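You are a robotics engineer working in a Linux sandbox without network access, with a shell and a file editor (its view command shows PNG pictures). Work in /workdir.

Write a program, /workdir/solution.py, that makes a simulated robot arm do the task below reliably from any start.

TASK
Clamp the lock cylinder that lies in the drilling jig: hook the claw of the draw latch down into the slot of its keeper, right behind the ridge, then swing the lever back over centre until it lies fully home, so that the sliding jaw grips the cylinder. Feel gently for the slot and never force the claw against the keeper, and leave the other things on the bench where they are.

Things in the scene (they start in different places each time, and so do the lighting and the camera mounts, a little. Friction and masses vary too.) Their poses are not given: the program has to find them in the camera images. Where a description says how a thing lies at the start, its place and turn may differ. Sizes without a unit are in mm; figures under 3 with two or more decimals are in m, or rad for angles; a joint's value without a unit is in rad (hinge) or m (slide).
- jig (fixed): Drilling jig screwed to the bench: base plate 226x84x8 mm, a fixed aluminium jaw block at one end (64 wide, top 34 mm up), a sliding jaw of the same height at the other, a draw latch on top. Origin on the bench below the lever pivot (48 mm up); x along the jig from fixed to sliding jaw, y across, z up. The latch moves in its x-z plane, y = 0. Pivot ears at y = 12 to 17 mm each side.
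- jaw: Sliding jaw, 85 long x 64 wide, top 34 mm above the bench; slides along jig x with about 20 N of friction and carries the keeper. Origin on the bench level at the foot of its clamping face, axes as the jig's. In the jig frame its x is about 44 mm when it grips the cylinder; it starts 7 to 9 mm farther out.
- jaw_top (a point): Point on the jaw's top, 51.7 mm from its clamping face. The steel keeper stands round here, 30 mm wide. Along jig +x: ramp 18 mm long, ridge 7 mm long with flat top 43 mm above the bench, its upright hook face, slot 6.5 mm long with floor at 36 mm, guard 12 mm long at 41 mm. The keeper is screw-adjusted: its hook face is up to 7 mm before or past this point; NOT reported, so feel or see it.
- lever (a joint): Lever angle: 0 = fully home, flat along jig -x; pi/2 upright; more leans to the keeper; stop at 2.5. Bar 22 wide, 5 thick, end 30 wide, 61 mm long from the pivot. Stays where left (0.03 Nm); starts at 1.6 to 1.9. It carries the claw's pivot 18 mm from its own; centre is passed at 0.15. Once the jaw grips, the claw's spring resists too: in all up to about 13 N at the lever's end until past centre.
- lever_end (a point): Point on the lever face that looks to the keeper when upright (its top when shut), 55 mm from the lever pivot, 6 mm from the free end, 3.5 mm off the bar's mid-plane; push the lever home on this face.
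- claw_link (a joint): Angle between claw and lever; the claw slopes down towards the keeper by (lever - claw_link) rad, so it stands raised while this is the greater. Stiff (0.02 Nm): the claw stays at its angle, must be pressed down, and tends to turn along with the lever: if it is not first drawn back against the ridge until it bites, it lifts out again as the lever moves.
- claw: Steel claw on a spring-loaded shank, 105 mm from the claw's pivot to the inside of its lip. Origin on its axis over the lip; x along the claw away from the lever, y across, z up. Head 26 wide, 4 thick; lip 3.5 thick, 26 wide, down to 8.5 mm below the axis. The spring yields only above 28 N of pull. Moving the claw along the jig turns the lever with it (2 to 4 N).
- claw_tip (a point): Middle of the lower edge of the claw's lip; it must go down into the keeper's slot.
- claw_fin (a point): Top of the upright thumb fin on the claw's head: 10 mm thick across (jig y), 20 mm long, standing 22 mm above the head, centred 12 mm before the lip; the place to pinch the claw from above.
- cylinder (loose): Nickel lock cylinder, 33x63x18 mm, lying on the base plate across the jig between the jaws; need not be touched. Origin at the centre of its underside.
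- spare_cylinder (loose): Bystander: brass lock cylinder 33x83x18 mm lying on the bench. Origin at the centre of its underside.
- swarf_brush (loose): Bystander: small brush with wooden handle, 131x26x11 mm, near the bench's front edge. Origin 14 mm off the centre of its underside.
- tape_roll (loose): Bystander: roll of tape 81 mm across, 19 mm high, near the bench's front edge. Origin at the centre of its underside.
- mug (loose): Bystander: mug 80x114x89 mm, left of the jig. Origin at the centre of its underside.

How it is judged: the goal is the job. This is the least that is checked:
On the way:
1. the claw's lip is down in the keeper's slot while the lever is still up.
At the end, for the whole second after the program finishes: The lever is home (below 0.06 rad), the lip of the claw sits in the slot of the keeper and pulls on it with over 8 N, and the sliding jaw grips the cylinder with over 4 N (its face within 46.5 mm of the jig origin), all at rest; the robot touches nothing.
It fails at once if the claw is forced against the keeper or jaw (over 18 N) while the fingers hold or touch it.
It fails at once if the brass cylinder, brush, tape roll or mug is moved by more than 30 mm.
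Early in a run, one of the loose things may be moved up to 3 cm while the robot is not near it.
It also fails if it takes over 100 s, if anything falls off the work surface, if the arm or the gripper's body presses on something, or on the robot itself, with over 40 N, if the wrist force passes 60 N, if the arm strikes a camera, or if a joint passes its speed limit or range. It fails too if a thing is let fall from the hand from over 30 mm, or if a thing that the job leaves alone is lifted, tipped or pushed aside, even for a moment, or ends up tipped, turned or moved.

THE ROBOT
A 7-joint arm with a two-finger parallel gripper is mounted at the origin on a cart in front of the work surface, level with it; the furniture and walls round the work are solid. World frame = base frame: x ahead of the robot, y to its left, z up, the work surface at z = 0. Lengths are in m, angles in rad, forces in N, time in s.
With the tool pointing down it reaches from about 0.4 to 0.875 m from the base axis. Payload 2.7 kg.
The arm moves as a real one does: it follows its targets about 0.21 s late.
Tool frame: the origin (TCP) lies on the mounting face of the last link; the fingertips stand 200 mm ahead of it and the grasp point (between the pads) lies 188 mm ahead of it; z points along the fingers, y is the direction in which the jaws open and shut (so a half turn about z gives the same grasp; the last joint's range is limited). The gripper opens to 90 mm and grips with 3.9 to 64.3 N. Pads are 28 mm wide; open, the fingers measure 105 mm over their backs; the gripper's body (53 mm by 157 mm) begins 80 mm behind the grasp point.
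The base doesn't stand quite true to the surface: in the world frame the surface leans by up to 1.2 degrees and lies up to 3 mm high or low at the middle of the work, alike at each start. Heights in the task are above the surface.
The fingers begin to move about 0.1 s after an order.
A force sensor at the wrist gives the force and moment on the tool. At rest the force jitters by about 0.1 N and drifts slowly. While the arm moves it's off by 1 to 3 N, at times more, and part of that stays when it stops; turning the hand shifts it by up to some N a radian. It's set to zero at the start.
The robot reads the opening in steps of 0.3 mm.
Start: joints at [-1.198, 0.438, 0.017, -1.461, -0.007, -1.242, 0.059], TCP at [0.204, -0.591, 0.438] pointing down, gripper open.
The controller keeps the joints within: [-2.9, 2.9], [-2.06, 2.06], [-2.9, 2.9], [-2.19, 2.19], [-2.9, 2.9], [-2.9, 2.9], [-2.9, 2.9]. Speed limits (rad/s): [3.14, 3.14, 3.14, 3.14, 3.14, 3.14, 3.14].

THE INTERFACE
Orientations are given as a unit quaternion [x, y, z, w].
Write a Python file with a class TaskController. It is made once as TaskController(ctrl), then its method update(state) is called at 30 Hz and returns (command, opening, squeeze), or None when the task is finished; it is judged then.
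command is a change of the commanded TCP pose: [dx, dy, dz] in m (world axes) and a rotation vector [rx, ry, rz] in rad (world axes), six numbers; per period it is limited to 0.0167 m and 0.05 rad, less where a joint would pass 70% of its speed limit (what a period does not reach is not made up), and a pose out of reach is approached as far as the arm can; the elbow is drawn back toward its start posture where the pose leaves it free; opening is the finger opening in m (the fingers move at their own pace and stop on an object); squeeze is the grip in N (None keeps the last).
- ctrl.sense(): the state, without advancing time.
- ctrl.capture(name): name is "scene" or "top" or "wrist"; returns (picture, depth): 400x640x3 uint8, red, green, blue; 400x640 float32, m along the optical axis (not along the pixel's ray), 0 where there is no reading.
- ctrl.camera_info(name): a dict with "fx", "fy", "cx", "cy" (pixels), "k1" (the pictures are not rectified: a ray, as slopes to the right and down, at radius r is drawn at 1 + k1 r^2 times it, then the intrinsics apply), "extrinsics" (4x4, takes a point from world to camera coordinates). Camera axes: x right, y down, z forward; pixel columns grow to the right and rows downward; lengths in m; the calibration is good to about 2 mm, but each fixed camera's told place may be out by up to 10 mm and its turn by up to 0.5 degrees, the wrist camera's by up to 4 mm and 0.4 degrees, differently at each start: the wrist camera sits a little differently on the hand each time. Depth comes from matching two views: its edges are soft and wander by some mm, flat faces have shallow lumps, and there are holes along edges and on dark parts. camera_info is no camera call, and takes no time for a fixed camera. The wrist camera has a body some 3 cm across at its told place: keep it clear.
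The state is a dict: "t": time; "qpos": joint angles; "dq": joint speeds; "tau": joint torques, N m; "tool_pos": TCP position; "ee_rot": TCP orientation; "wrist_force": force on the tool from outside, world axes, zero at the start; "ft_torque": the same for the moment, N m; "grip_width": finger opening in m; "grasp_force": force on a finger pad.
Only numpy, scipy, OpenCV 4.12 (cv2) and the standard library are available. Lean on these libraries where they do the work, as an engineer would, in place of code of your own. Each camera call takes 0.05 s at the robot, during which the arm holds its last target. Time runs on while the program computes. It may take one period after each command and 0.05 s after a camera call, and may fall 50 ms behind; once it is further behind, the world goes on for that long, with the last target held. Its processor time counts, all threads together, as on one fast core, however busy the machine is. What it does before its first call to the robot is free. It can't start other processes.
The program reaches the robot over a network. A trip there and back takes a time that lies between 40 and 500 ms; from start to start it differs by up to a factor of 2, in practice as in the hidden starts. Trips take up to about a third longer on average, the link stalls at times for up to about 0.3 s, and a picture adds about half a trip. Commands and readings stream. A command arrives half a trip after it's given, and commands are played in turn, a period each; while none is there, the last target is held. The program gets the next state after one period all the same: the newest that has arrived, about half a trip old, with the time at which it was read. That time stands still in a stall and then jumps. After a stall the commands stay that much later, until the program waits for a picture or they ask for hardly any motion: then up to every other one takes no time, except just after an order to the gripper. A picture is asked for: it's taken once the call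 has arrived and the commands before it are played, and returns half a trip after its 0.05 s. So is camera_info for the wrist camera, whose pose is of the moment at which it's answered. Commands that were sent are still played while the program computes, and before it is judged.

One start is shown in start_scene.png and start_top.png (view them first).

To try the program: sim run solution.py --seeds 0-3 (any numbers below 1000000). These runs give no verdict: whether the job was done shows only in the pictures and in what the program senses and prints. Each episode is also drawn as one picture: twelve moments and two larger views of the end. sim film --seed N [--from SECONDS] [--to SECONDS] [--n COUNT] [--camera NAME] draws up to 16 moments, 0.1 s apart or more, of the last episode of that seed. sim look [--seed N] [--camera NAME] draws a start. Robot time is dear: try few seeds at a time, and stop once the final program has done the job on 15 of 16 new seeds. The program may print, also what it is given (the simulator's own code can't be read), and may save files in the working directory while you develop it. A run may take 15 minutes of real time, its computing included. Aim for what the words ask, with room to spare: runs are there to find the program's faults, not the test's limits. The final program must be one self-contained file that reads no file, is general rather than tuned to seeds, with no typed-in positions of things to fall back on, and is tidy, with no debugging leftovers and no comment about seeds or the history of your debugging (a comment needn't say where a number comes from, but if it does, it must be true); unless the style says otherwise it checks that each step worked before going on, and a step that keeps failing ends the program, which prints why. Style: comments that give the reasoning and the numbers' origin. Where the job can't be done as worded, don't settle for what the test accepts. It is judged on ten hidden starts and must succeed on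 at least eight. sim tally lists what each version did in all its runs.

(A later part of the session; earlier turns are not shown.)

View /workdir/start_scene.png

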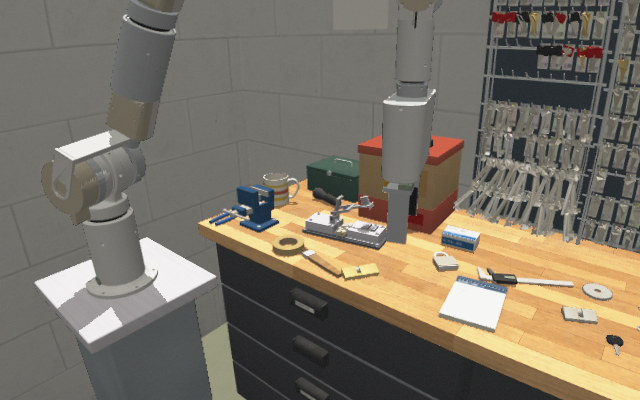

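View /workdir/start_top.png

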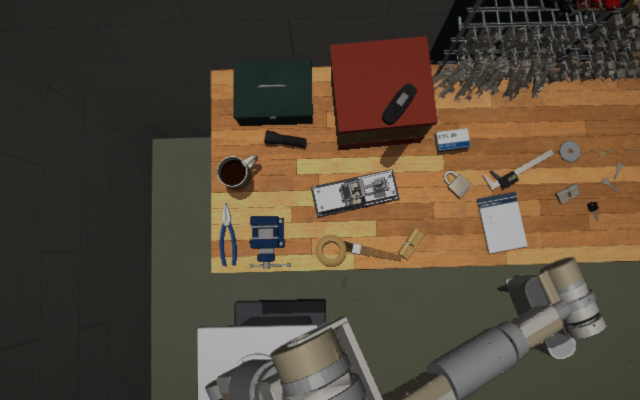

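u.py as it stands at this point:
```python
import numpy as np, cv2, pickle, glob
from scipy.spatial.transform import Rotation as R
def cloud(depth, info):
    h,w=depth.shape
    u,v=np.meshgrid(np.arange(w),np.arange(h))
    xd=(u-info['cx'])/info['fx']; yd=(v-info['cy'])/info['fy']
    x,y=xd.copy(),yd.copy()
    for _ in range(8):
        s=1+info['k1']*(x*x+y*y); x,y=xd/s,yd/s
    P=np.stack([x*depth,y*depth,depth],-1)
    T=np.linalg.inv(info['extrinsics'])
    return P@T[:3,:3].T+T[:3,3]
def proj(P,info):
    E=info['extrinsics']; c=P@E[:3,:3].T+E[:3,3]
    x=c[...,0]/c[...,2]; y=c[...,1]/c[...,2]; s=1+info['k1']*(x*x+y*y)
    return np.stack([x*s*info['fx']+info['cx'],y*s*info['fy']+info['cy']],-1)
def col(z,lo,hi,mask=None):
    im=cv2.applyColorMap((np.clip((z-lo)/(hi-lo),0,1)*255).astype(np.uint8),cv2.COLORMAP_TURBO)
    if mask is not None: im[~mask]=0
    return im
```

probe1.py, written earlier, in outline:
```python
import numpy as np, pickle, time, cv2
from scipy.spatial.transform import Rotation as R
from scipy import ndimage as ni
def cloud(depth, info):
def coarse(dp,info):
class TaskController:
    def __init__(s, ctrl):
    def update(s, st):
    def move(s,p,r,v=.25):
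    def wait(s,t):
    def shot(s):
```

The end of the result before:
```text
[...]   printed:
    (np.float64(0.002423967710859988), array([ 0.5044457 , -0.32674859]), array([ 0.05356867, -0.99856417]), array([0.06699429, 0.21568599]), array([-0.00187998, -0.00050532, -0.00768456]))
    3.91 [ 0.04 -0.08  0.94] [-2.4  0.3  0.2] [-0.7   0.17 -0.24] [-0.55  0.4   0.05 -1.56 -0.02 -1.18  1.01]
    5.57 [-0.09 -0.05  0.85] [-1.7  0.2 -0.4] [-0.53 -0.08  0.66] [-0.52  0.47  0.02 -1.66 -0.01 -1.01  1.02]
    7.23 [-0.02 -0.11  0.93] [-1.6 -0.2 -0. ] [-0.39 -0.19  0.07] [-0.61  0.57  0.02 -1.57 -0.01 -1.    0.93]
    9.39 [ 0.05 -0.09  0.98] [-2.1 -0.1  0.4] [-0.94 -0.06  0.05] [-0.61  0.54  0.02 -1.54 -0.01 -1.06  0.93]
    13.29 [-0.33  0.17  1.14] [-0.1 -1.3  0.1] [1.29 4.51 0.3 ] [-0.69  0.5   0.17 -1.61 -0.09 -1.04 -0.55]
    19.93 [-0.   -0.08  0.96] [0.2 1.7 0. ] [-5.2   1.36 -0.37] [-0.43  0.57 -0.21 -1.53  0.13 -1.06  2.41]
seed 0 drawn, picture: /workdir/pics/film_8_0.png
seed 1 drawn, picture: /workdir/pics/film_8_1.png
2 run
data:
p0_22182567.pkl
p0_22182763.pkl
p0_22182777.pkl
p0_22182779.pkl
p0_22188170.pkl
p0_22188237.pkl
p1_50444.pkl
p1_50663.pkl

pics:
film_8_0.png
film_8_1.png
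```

```bash
cd /workdir; cat > v1.py <<'E'
from u import *
import sys
V,log,b=pickle.load(open(sys.argv[1],'rb'))
rows=[]
for (im,dp),info,st in V:
    P=cloud(dp,info)
    rows.append(np.hstack([im[...,::-1],col(P[...,2],0,.12,dp>0)])[:310])
cv2.imwrite('a.png',np.vstack(rows))
cv2.imwrite('b.png',np.vstack([cv2.resize(V[2][0][0][60:300,140:460,::-1],None,fx=4,fy=4,interpolation=cv2.INTER_CUBIC)]))
E
python3 v1.py data/p1_50663.pkl
```

View /workdir/a.png

View /workdir/b.png

View /workdir/pics/film_8_0.png

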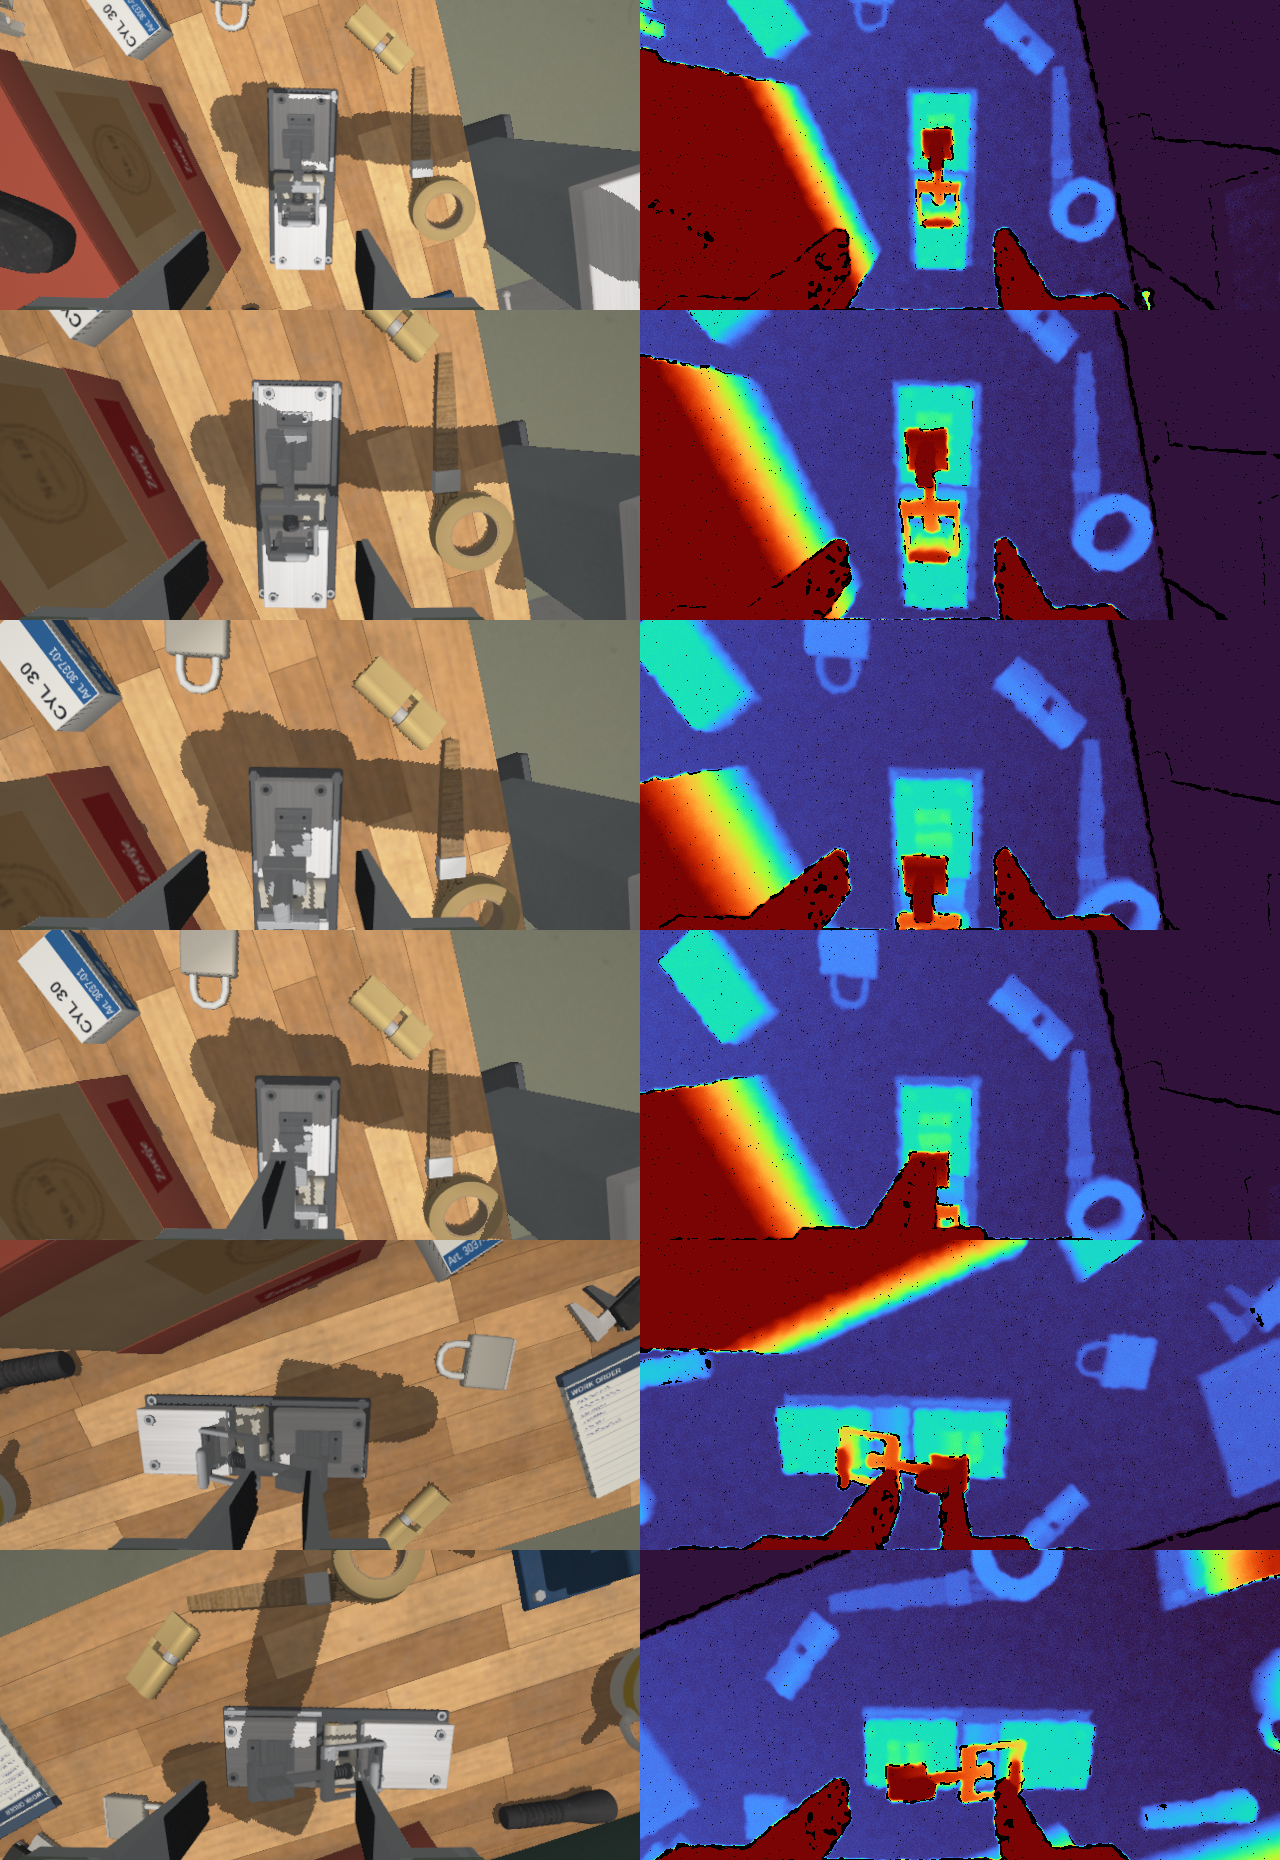

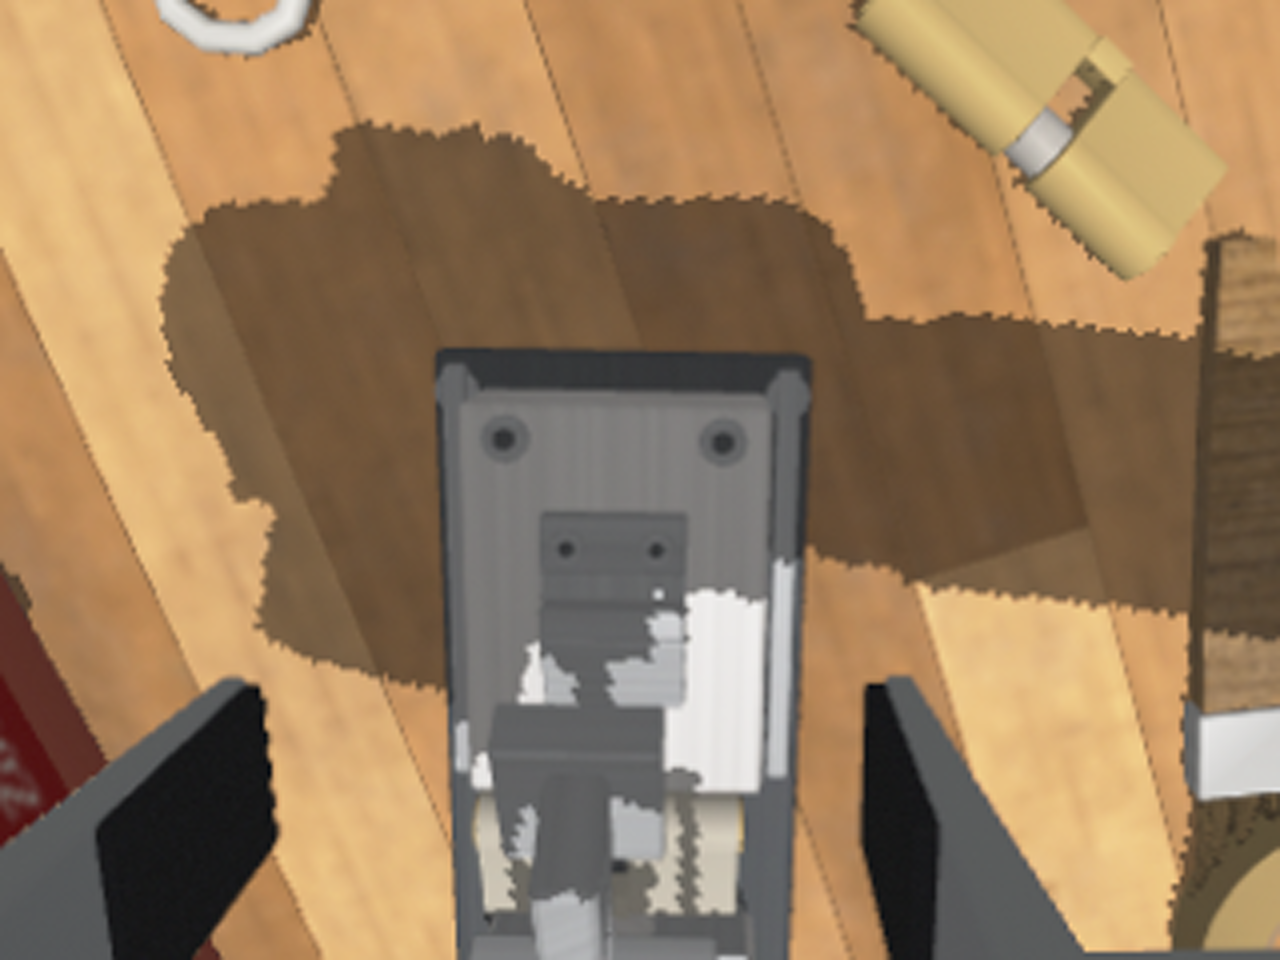

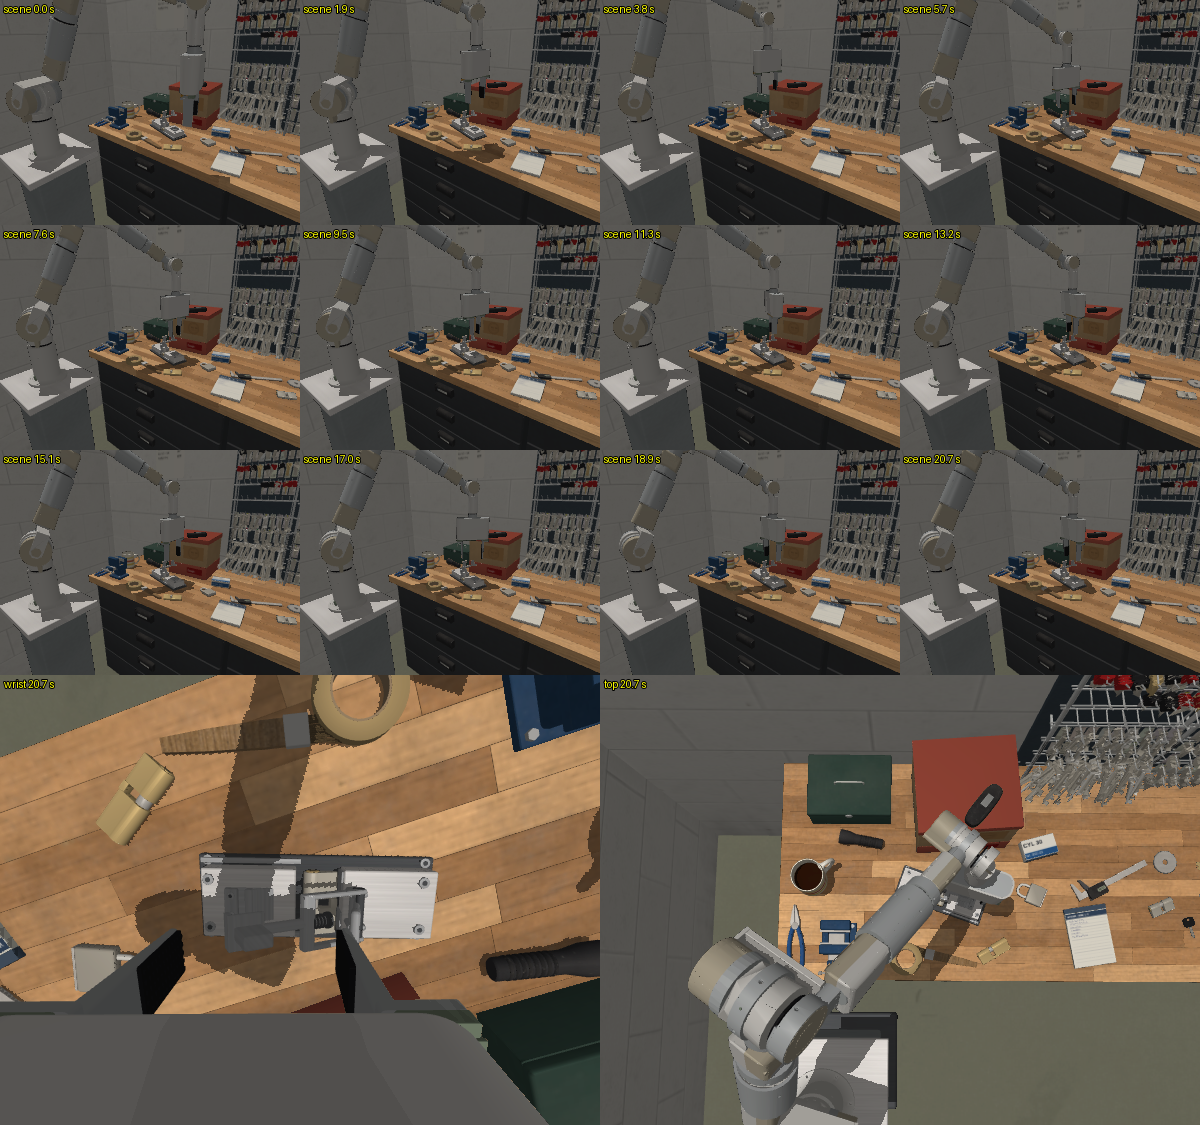

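```bash
cd /workdir; cat >> u.py <<'E'
def scatter(sets,xr,yr,s=5):
    W=int((xr[1]-xr[0])*s);H=int((yr[1]-yr[0])*s); im=np.full((H,W,3),255,np.uint8)
    for x in range(int(np.ceil(xr[0]/10))*10,int(xr[1]),10):
        u=int((x-xr[0])*s); cv2.line(im,(u,0),(u,H),(225,)*3); cv2.putText(im,str(x),(u+1,H-3),0,.33,(0,0,0))
    for y in range(int(np.ceil(yr[0]/10))*10,int(yr[1]),10):
        v=int((yr[1]-y)*s); cv2.line(im,(0,v),(W,v),(225,)*3); cv2.putText(im,str(y),(1,v-1),0,.33,(0,0,0))
    for p,c in sets:
        u=((p[:,0]-xr[0])*s).astype(int); v=((yr[1]-p[:,1])*s).astype(int); k=(u>=0)&(u<W-1)&(v>=0)&(v<H-1)
        cc=c[k] if isinstance(c,np.ndarray) else c
        for a in (0,1):
            for b in (0,1): im[v[k]+a,u[k]+b]=cc
    return im
C=[(0,0,220),(0,160,0),(220,0,0),(0,160,220),(200,0,200),(160,160,0),(0,0,0)]
E
cat > v2.py <<'E'
from u import *
import sys
out=[]
for f in sorted(glob.glob('data/p1*')):
  V,log,b=pickle.load(open(f,'rb'))
  ex=np.r_[b[2],0]; ez=np.array([0,0,1.]); ey=np.cross(ez,ex); c=np.r_[b[1],0]
  S=[];T=[]
  for i,((im,dp),info,st) in enumerate(V):
    P=cloud(dp,info)[dp>0]
    Rt=R.from_quat(st['ee_rot']).as_matrix(); L=(P-st['tool_pos'])@Rt
    Q=(P-c)@np.c_[ex,ey,ez]*1e3
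    if i in(1,2,5):
      k=abs(Q[:,1])<(25 if i==5 else 9); S.append((Q[k][:,[0,2]],C[i]))
    if i==1:
      k=np.argsort(Q[:,2]); Q=Q[k]; T.append((Q[:,:2],col(Q[:,2:3],0,140)[:,0]))
  out+= [scatter(S,(-130,130),(-10,150)),scatter(T,(-130,130),(-50,50))]
cv2.imwrite('a.png',np.vstack(out[:2]));cv2.imwrite('b.png',np.vstack(out[2:]))
cv2.imwrite('c.png',np.hstack([cv2.resize(V[i][0][0][y:y+140,x:x+220,::-1],None,fx=4,fy=4,interpolation=cv2.INTER_CUBIC) for i,x,y in((4,150,150),(5,220,150))]))
E
python3 v2.py
```

View /workdir/a.png

View /workdir/b.png

View /workdir/c.png

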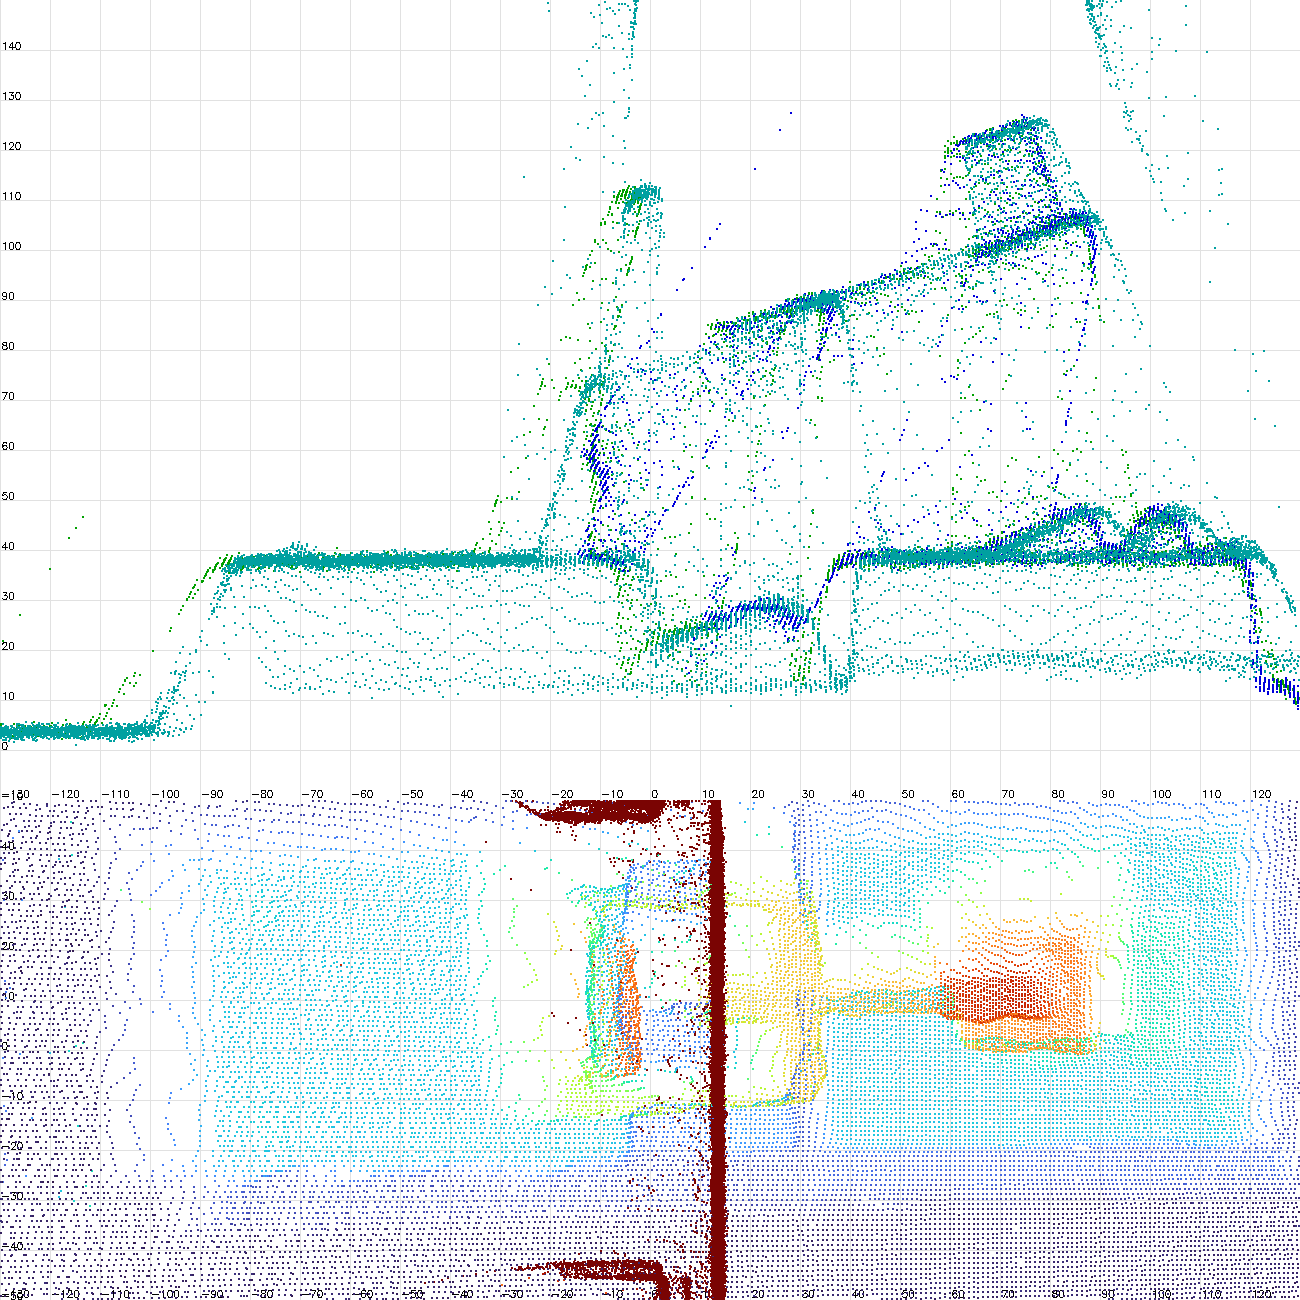

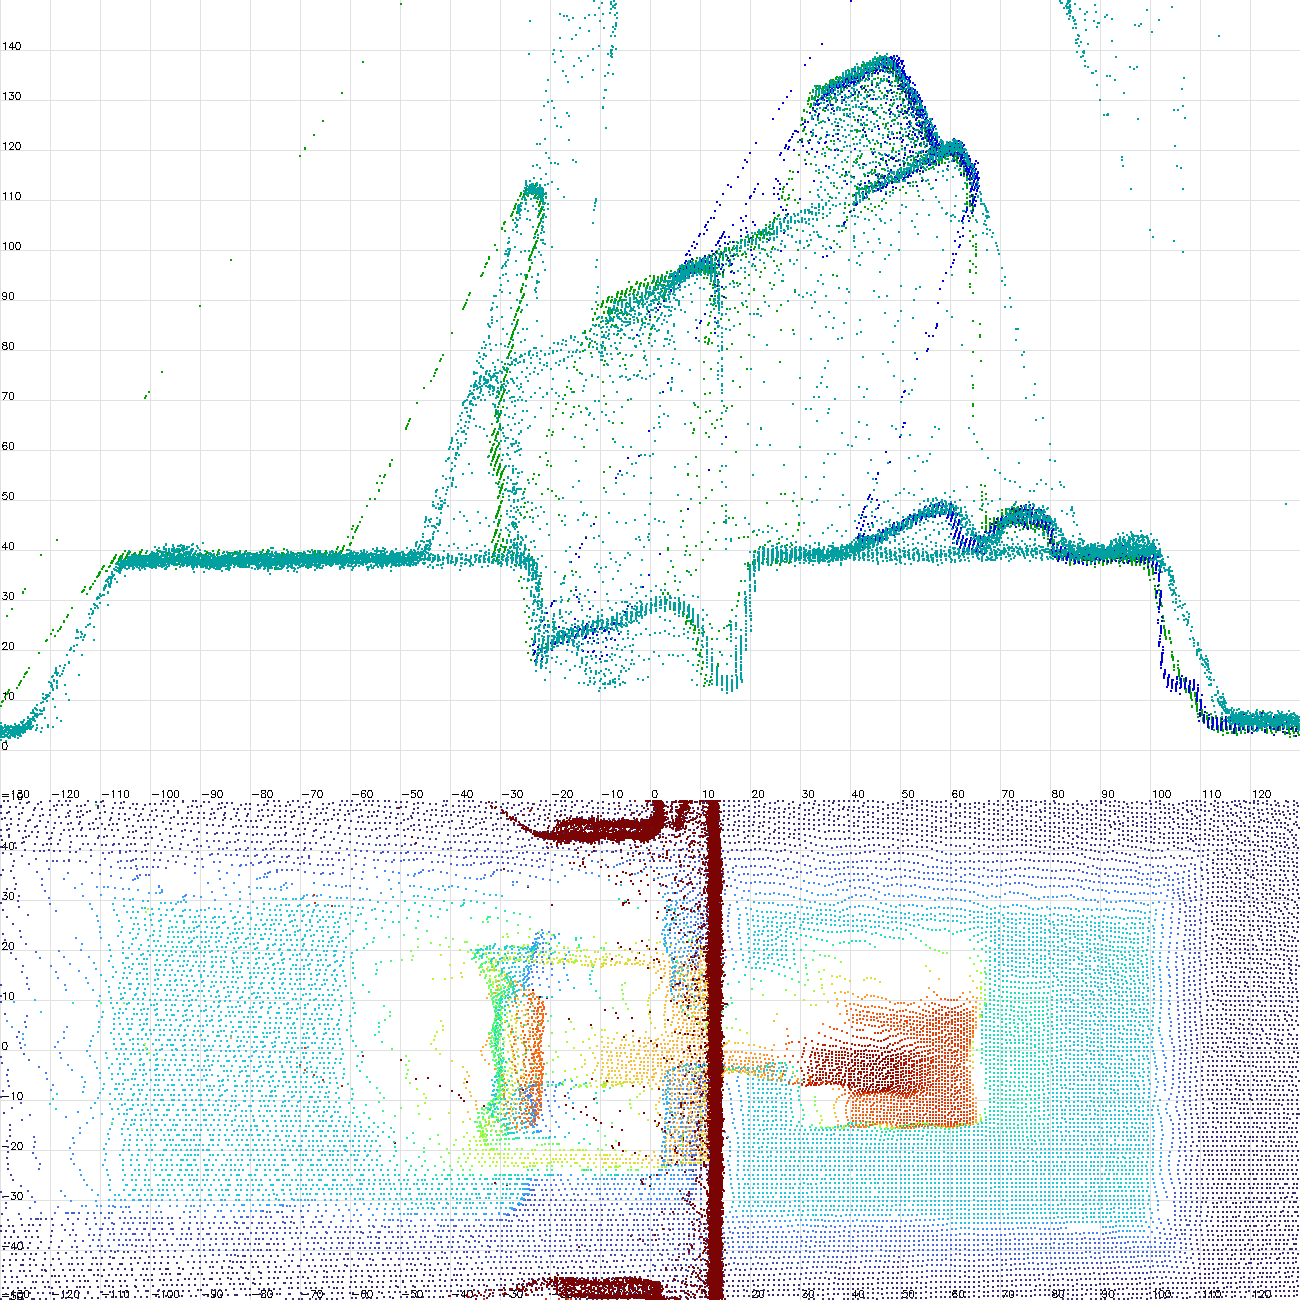

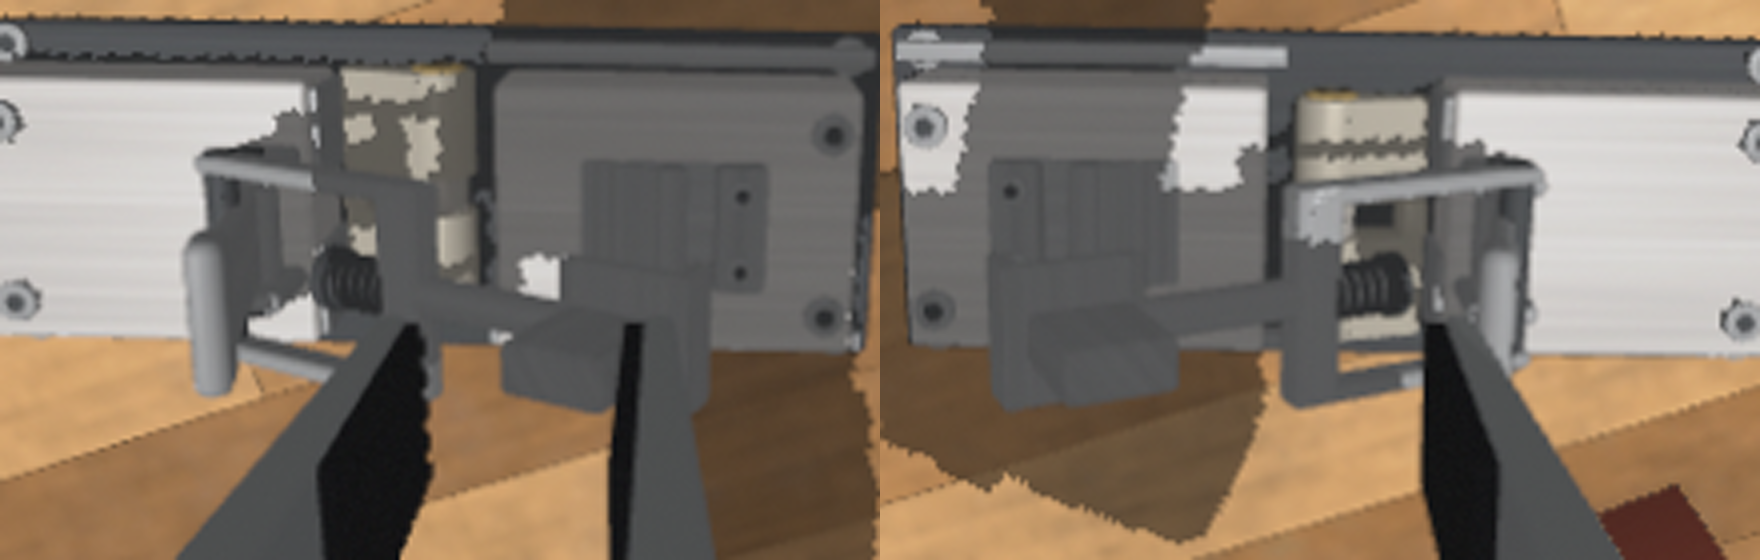

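```bash
cd /workdir; cat > v3.py <<'E'
from u import *
from probe1 import coarse
out=[]
for f in sorted(glob.glob('data/p0*')):
    d=pickle.load(open(f,'rb')); (im,dp),info=d['top']; b=coarse(dp,info)
    ex=np.r_[b[2],0]; ez=np.array([0,0,1.]); ey=np.cross(ez,ex); c=np.r_[b[1],0]
    Q=(cloud(dp,info)[dp>0]-c)@np.c_[ex,ey,ez]*1e3; Q[:,0]+=31
    k=(Q[:,2]>140)&(Q[:,2]<400)&(Q[:,1]>0)
    print(b[1].round(3),np.degrees(np.arctan2(b[2][0],-b[2][1])).round(1),round(b[0],4),[ (np.sort(Q[k&(abs(Q[:,0]-x)<30),1])[5:6]).round() for x in (-50,0,50,100)], np.percentile(Q[k&(Q[:,1]<200),2],50).round())
    out.append(scatter([(Q[:,:2],col(Q[:,2:3],0,250)[:,0])],(-200,300),(-150,250),1.2))
cv2.imwrite('a.png',np.vstack([np.hstack(out[:3]),np.hstack(out[3:])]))
o=[]
for f in sorted(glob.glob('data/p1*')):
  V,log,b=pickle.load(open(f,'rb'));A=[];B=[]
  for i in (0,3,4):
    (im,dp),info,st=V[i]
    P=cloud(dp,info)[dp>0]
    Rt=R.from_quat(st['ee_rot']).as_matrix(); L=(P-st['tool_pos'])@Rt*1e3; L=L[L[:,2]<203]; print(st['grip_width'])
    A.append((L[:,[1,2]],C[i]));B.append((L[abs(L[:,1])<55][:,[0,2]],C[i]))
  o.append(np.hstack([scatter(A,(-80,80),(100,210),6),scatter(B,(-40,40),(100,210),6)]))
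cv2.imwrite('b.png',np.vstack(o))
E
python3 v3.py
```

View /workdir/a.png

View /workdir/b.png

```text
[ 0.464 -0.286] 3.5 0.0059 [array([386.]), array([150.]), array([150.]), array([148.])] 221.0
[ 0.508 -0.289] -18.8 0.0075 [array([89.]), array([101.]), array([123.]), array([136.])] 242.0
[ 0.48  -0.362] 6.4 0.0094 [array([151.]), array([145.]), array([145.]), array([144.])] 221.0
[ 0.504 -0.325] 5.3 0.0073 [array([111.]), array([110.]), array([109.]), array([109.])] 208.0
[ 0.499 -0.207] -0.1 0.0094 [array([346.]), array([343.]), array([120.]), array([114.])] 219.0
[ 0.507 -0.27 ] 15.2 0.0106 [array([360.]), array([104.]), array([93.]), array([80.])] 216.0
0.08962800000000001
0.000582
0.029973000000000003
0.08962800000000001
0.000582
0.029973000000000003
```

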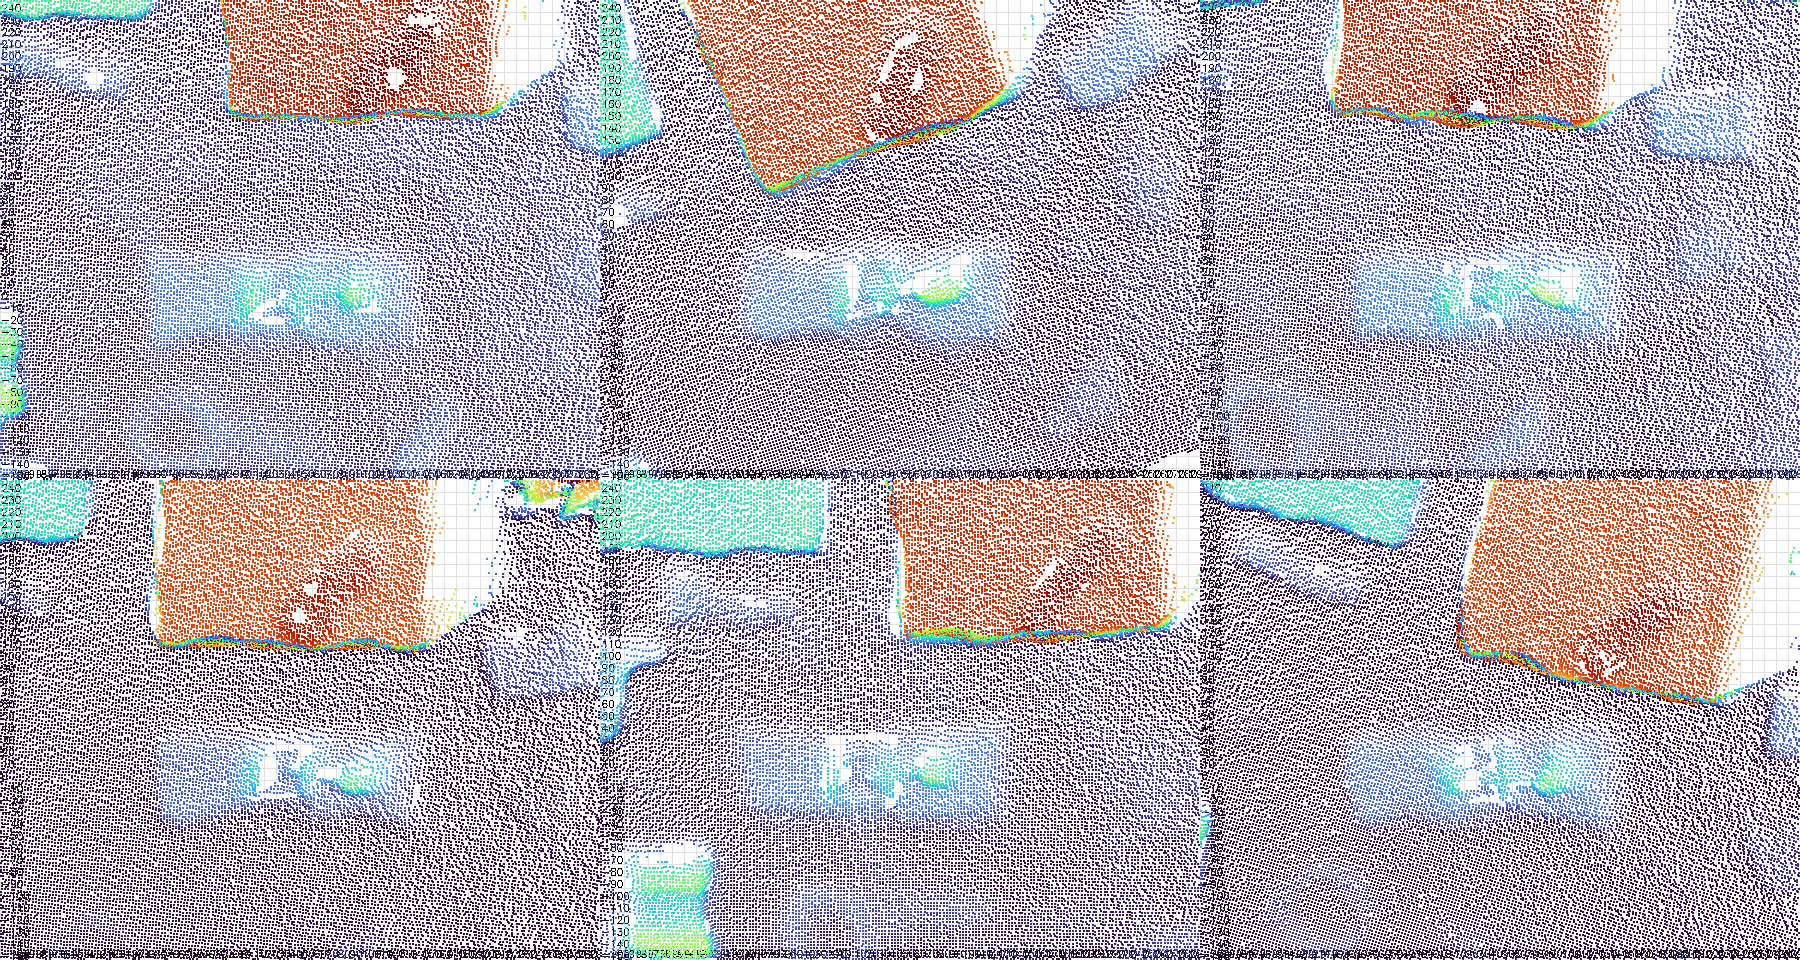

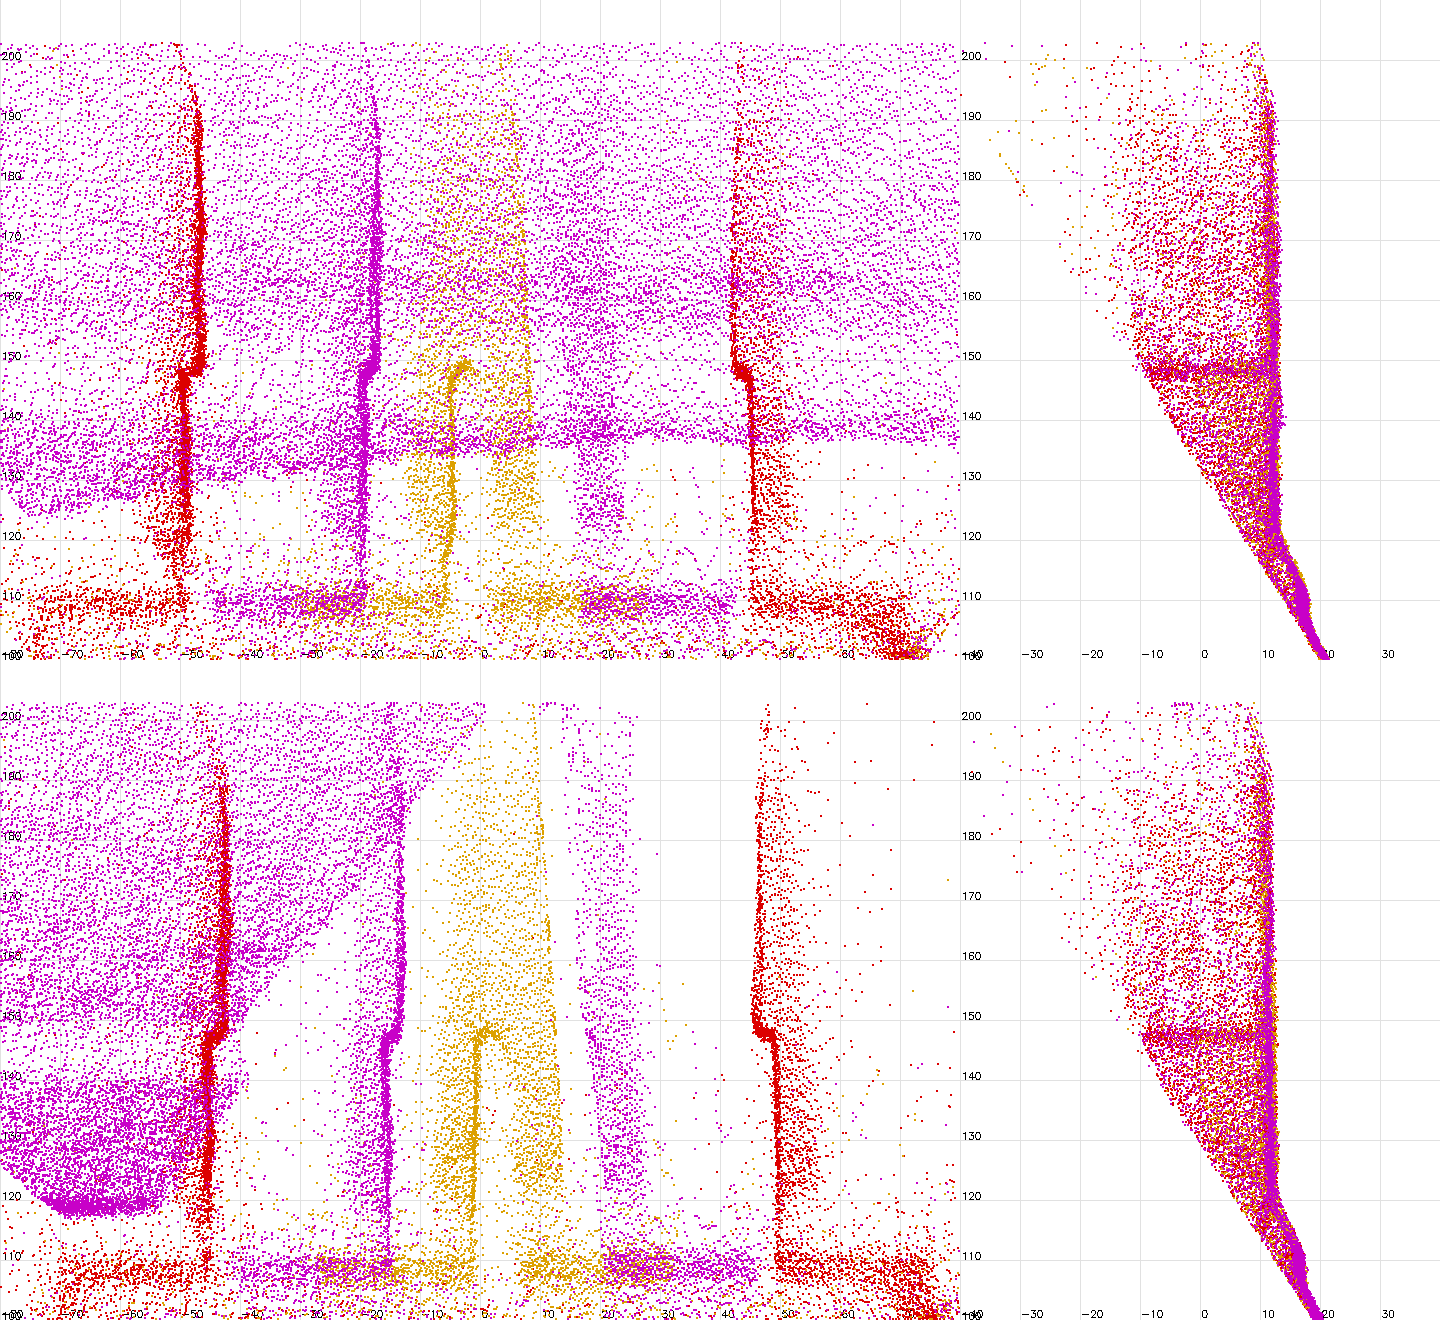

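```bash
cd /workdir; cat > v4.py <<'E'
from u import *
from probe1 import coarse
A=[];B=[]
for i,f in enumerate(sorted(glob.glob('data/p0*'))):
    d=pickle.load(open(f,'rb')); st=d['st']; Rt=R.from_quat(st['ee_rot']).as_matrix()
    (im,dp),info=d['wrist']; L=(cloud(dp,info)[dp>0]-st['tool_pos'])@Rt*1e3
    k=(L[:,2]>155)&(L[:,2]<185)&(abs(L[:,0])<7)
    yl=np.median(L[k&(abs(L[:,1]+45)<8),1]); yr=np.median(L[k&(abs(L[:,1]-45)<8),1]); y0=yl+44.8
    k=(L[:,2]>125)&(L[:,2]<170)
    xs=[np.median(L[k&(abs(s*(L[:,1]-y0)-51)<2)&(L[:,0]>3),0]) for s in(-1,1)]
    zs=[np.median(L[(abs(L[:,2]-148)<6)&(abs(s*(L[:,1]-y0)-46.3)<.7)&(abs(L[:,0])<8),2]) for s in (-1,1)]
    (im,dp),info=d['top']; P=cloud(dp,info)[dp>0]; b=coarse(dp,info)
    k=(P[:,2]>.1)&(P[:,2]<.18)&(abs(P[:,1]+.38)<.08)&(P[:,0]>.55)&(P[:,0]<.7)
    print(np.round([yl,yr,(yl+yr)/2,yr-yl,*xs,*zs],2),'box',np.median(P[k,0]).round(3),np.polyfit(P[k,1],P[k,0],1).round(3),b[1].round(3))
    for n in ('scene','top'):
      (im,dp),info=d[n]; L=(cloud(dp,info)[dp>0]-st['tool_pos'])@Rt*1e3; L=L[np.linalg.norm(L,axis=1)<230]
      if i<3: A.append((L[:,[1,2]]*[1,-1],C[i]));B.append((L[:,[0,2]]*[1,-1],C[i]))
cv2.imwrite('a.png',np.hstack([scatter(A,(-130,130),(-210,120),3),scatter(B,(-130,130),(-210,120),3)]))
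E
python3 v4.py
```

View /workdir/a.png

```text
[-44.53  45.16   0.31  89.69  13.44  13.7  147.65 148.11] box 0.626 [-0.095  0.588] [ 0.464 -0.286]
[-42.74  46.43   1.85  89.17  11.34  12.15 146.76 147.11] box 0.628 [-0.039  0.614] [ 0.508 -0.289]
[-43.96  45.86   0.95  89.82  10.32  10.46 150.79 150.39] box 0.633 [-0.083  0.602] [ 0.48  -0.362]
[-46.79  42.26  -2.26  89.04  12.01  12.68 148.   147.47] box 0.622 [-0.168  0.56 ] [ 0.504 -0.325]
[-43.43  46.4    1.49  89.83  16.32  16.36 150.79 151.2 ] box 0.62 [-0.079  0.591] [ 0.499 -0.207]
[-45.    45.33   0.16  90.34  13.74  14.2  150.86 153.04] box 0.612 [-0.163  0.555] [ 0.507 -0.27 ]
```

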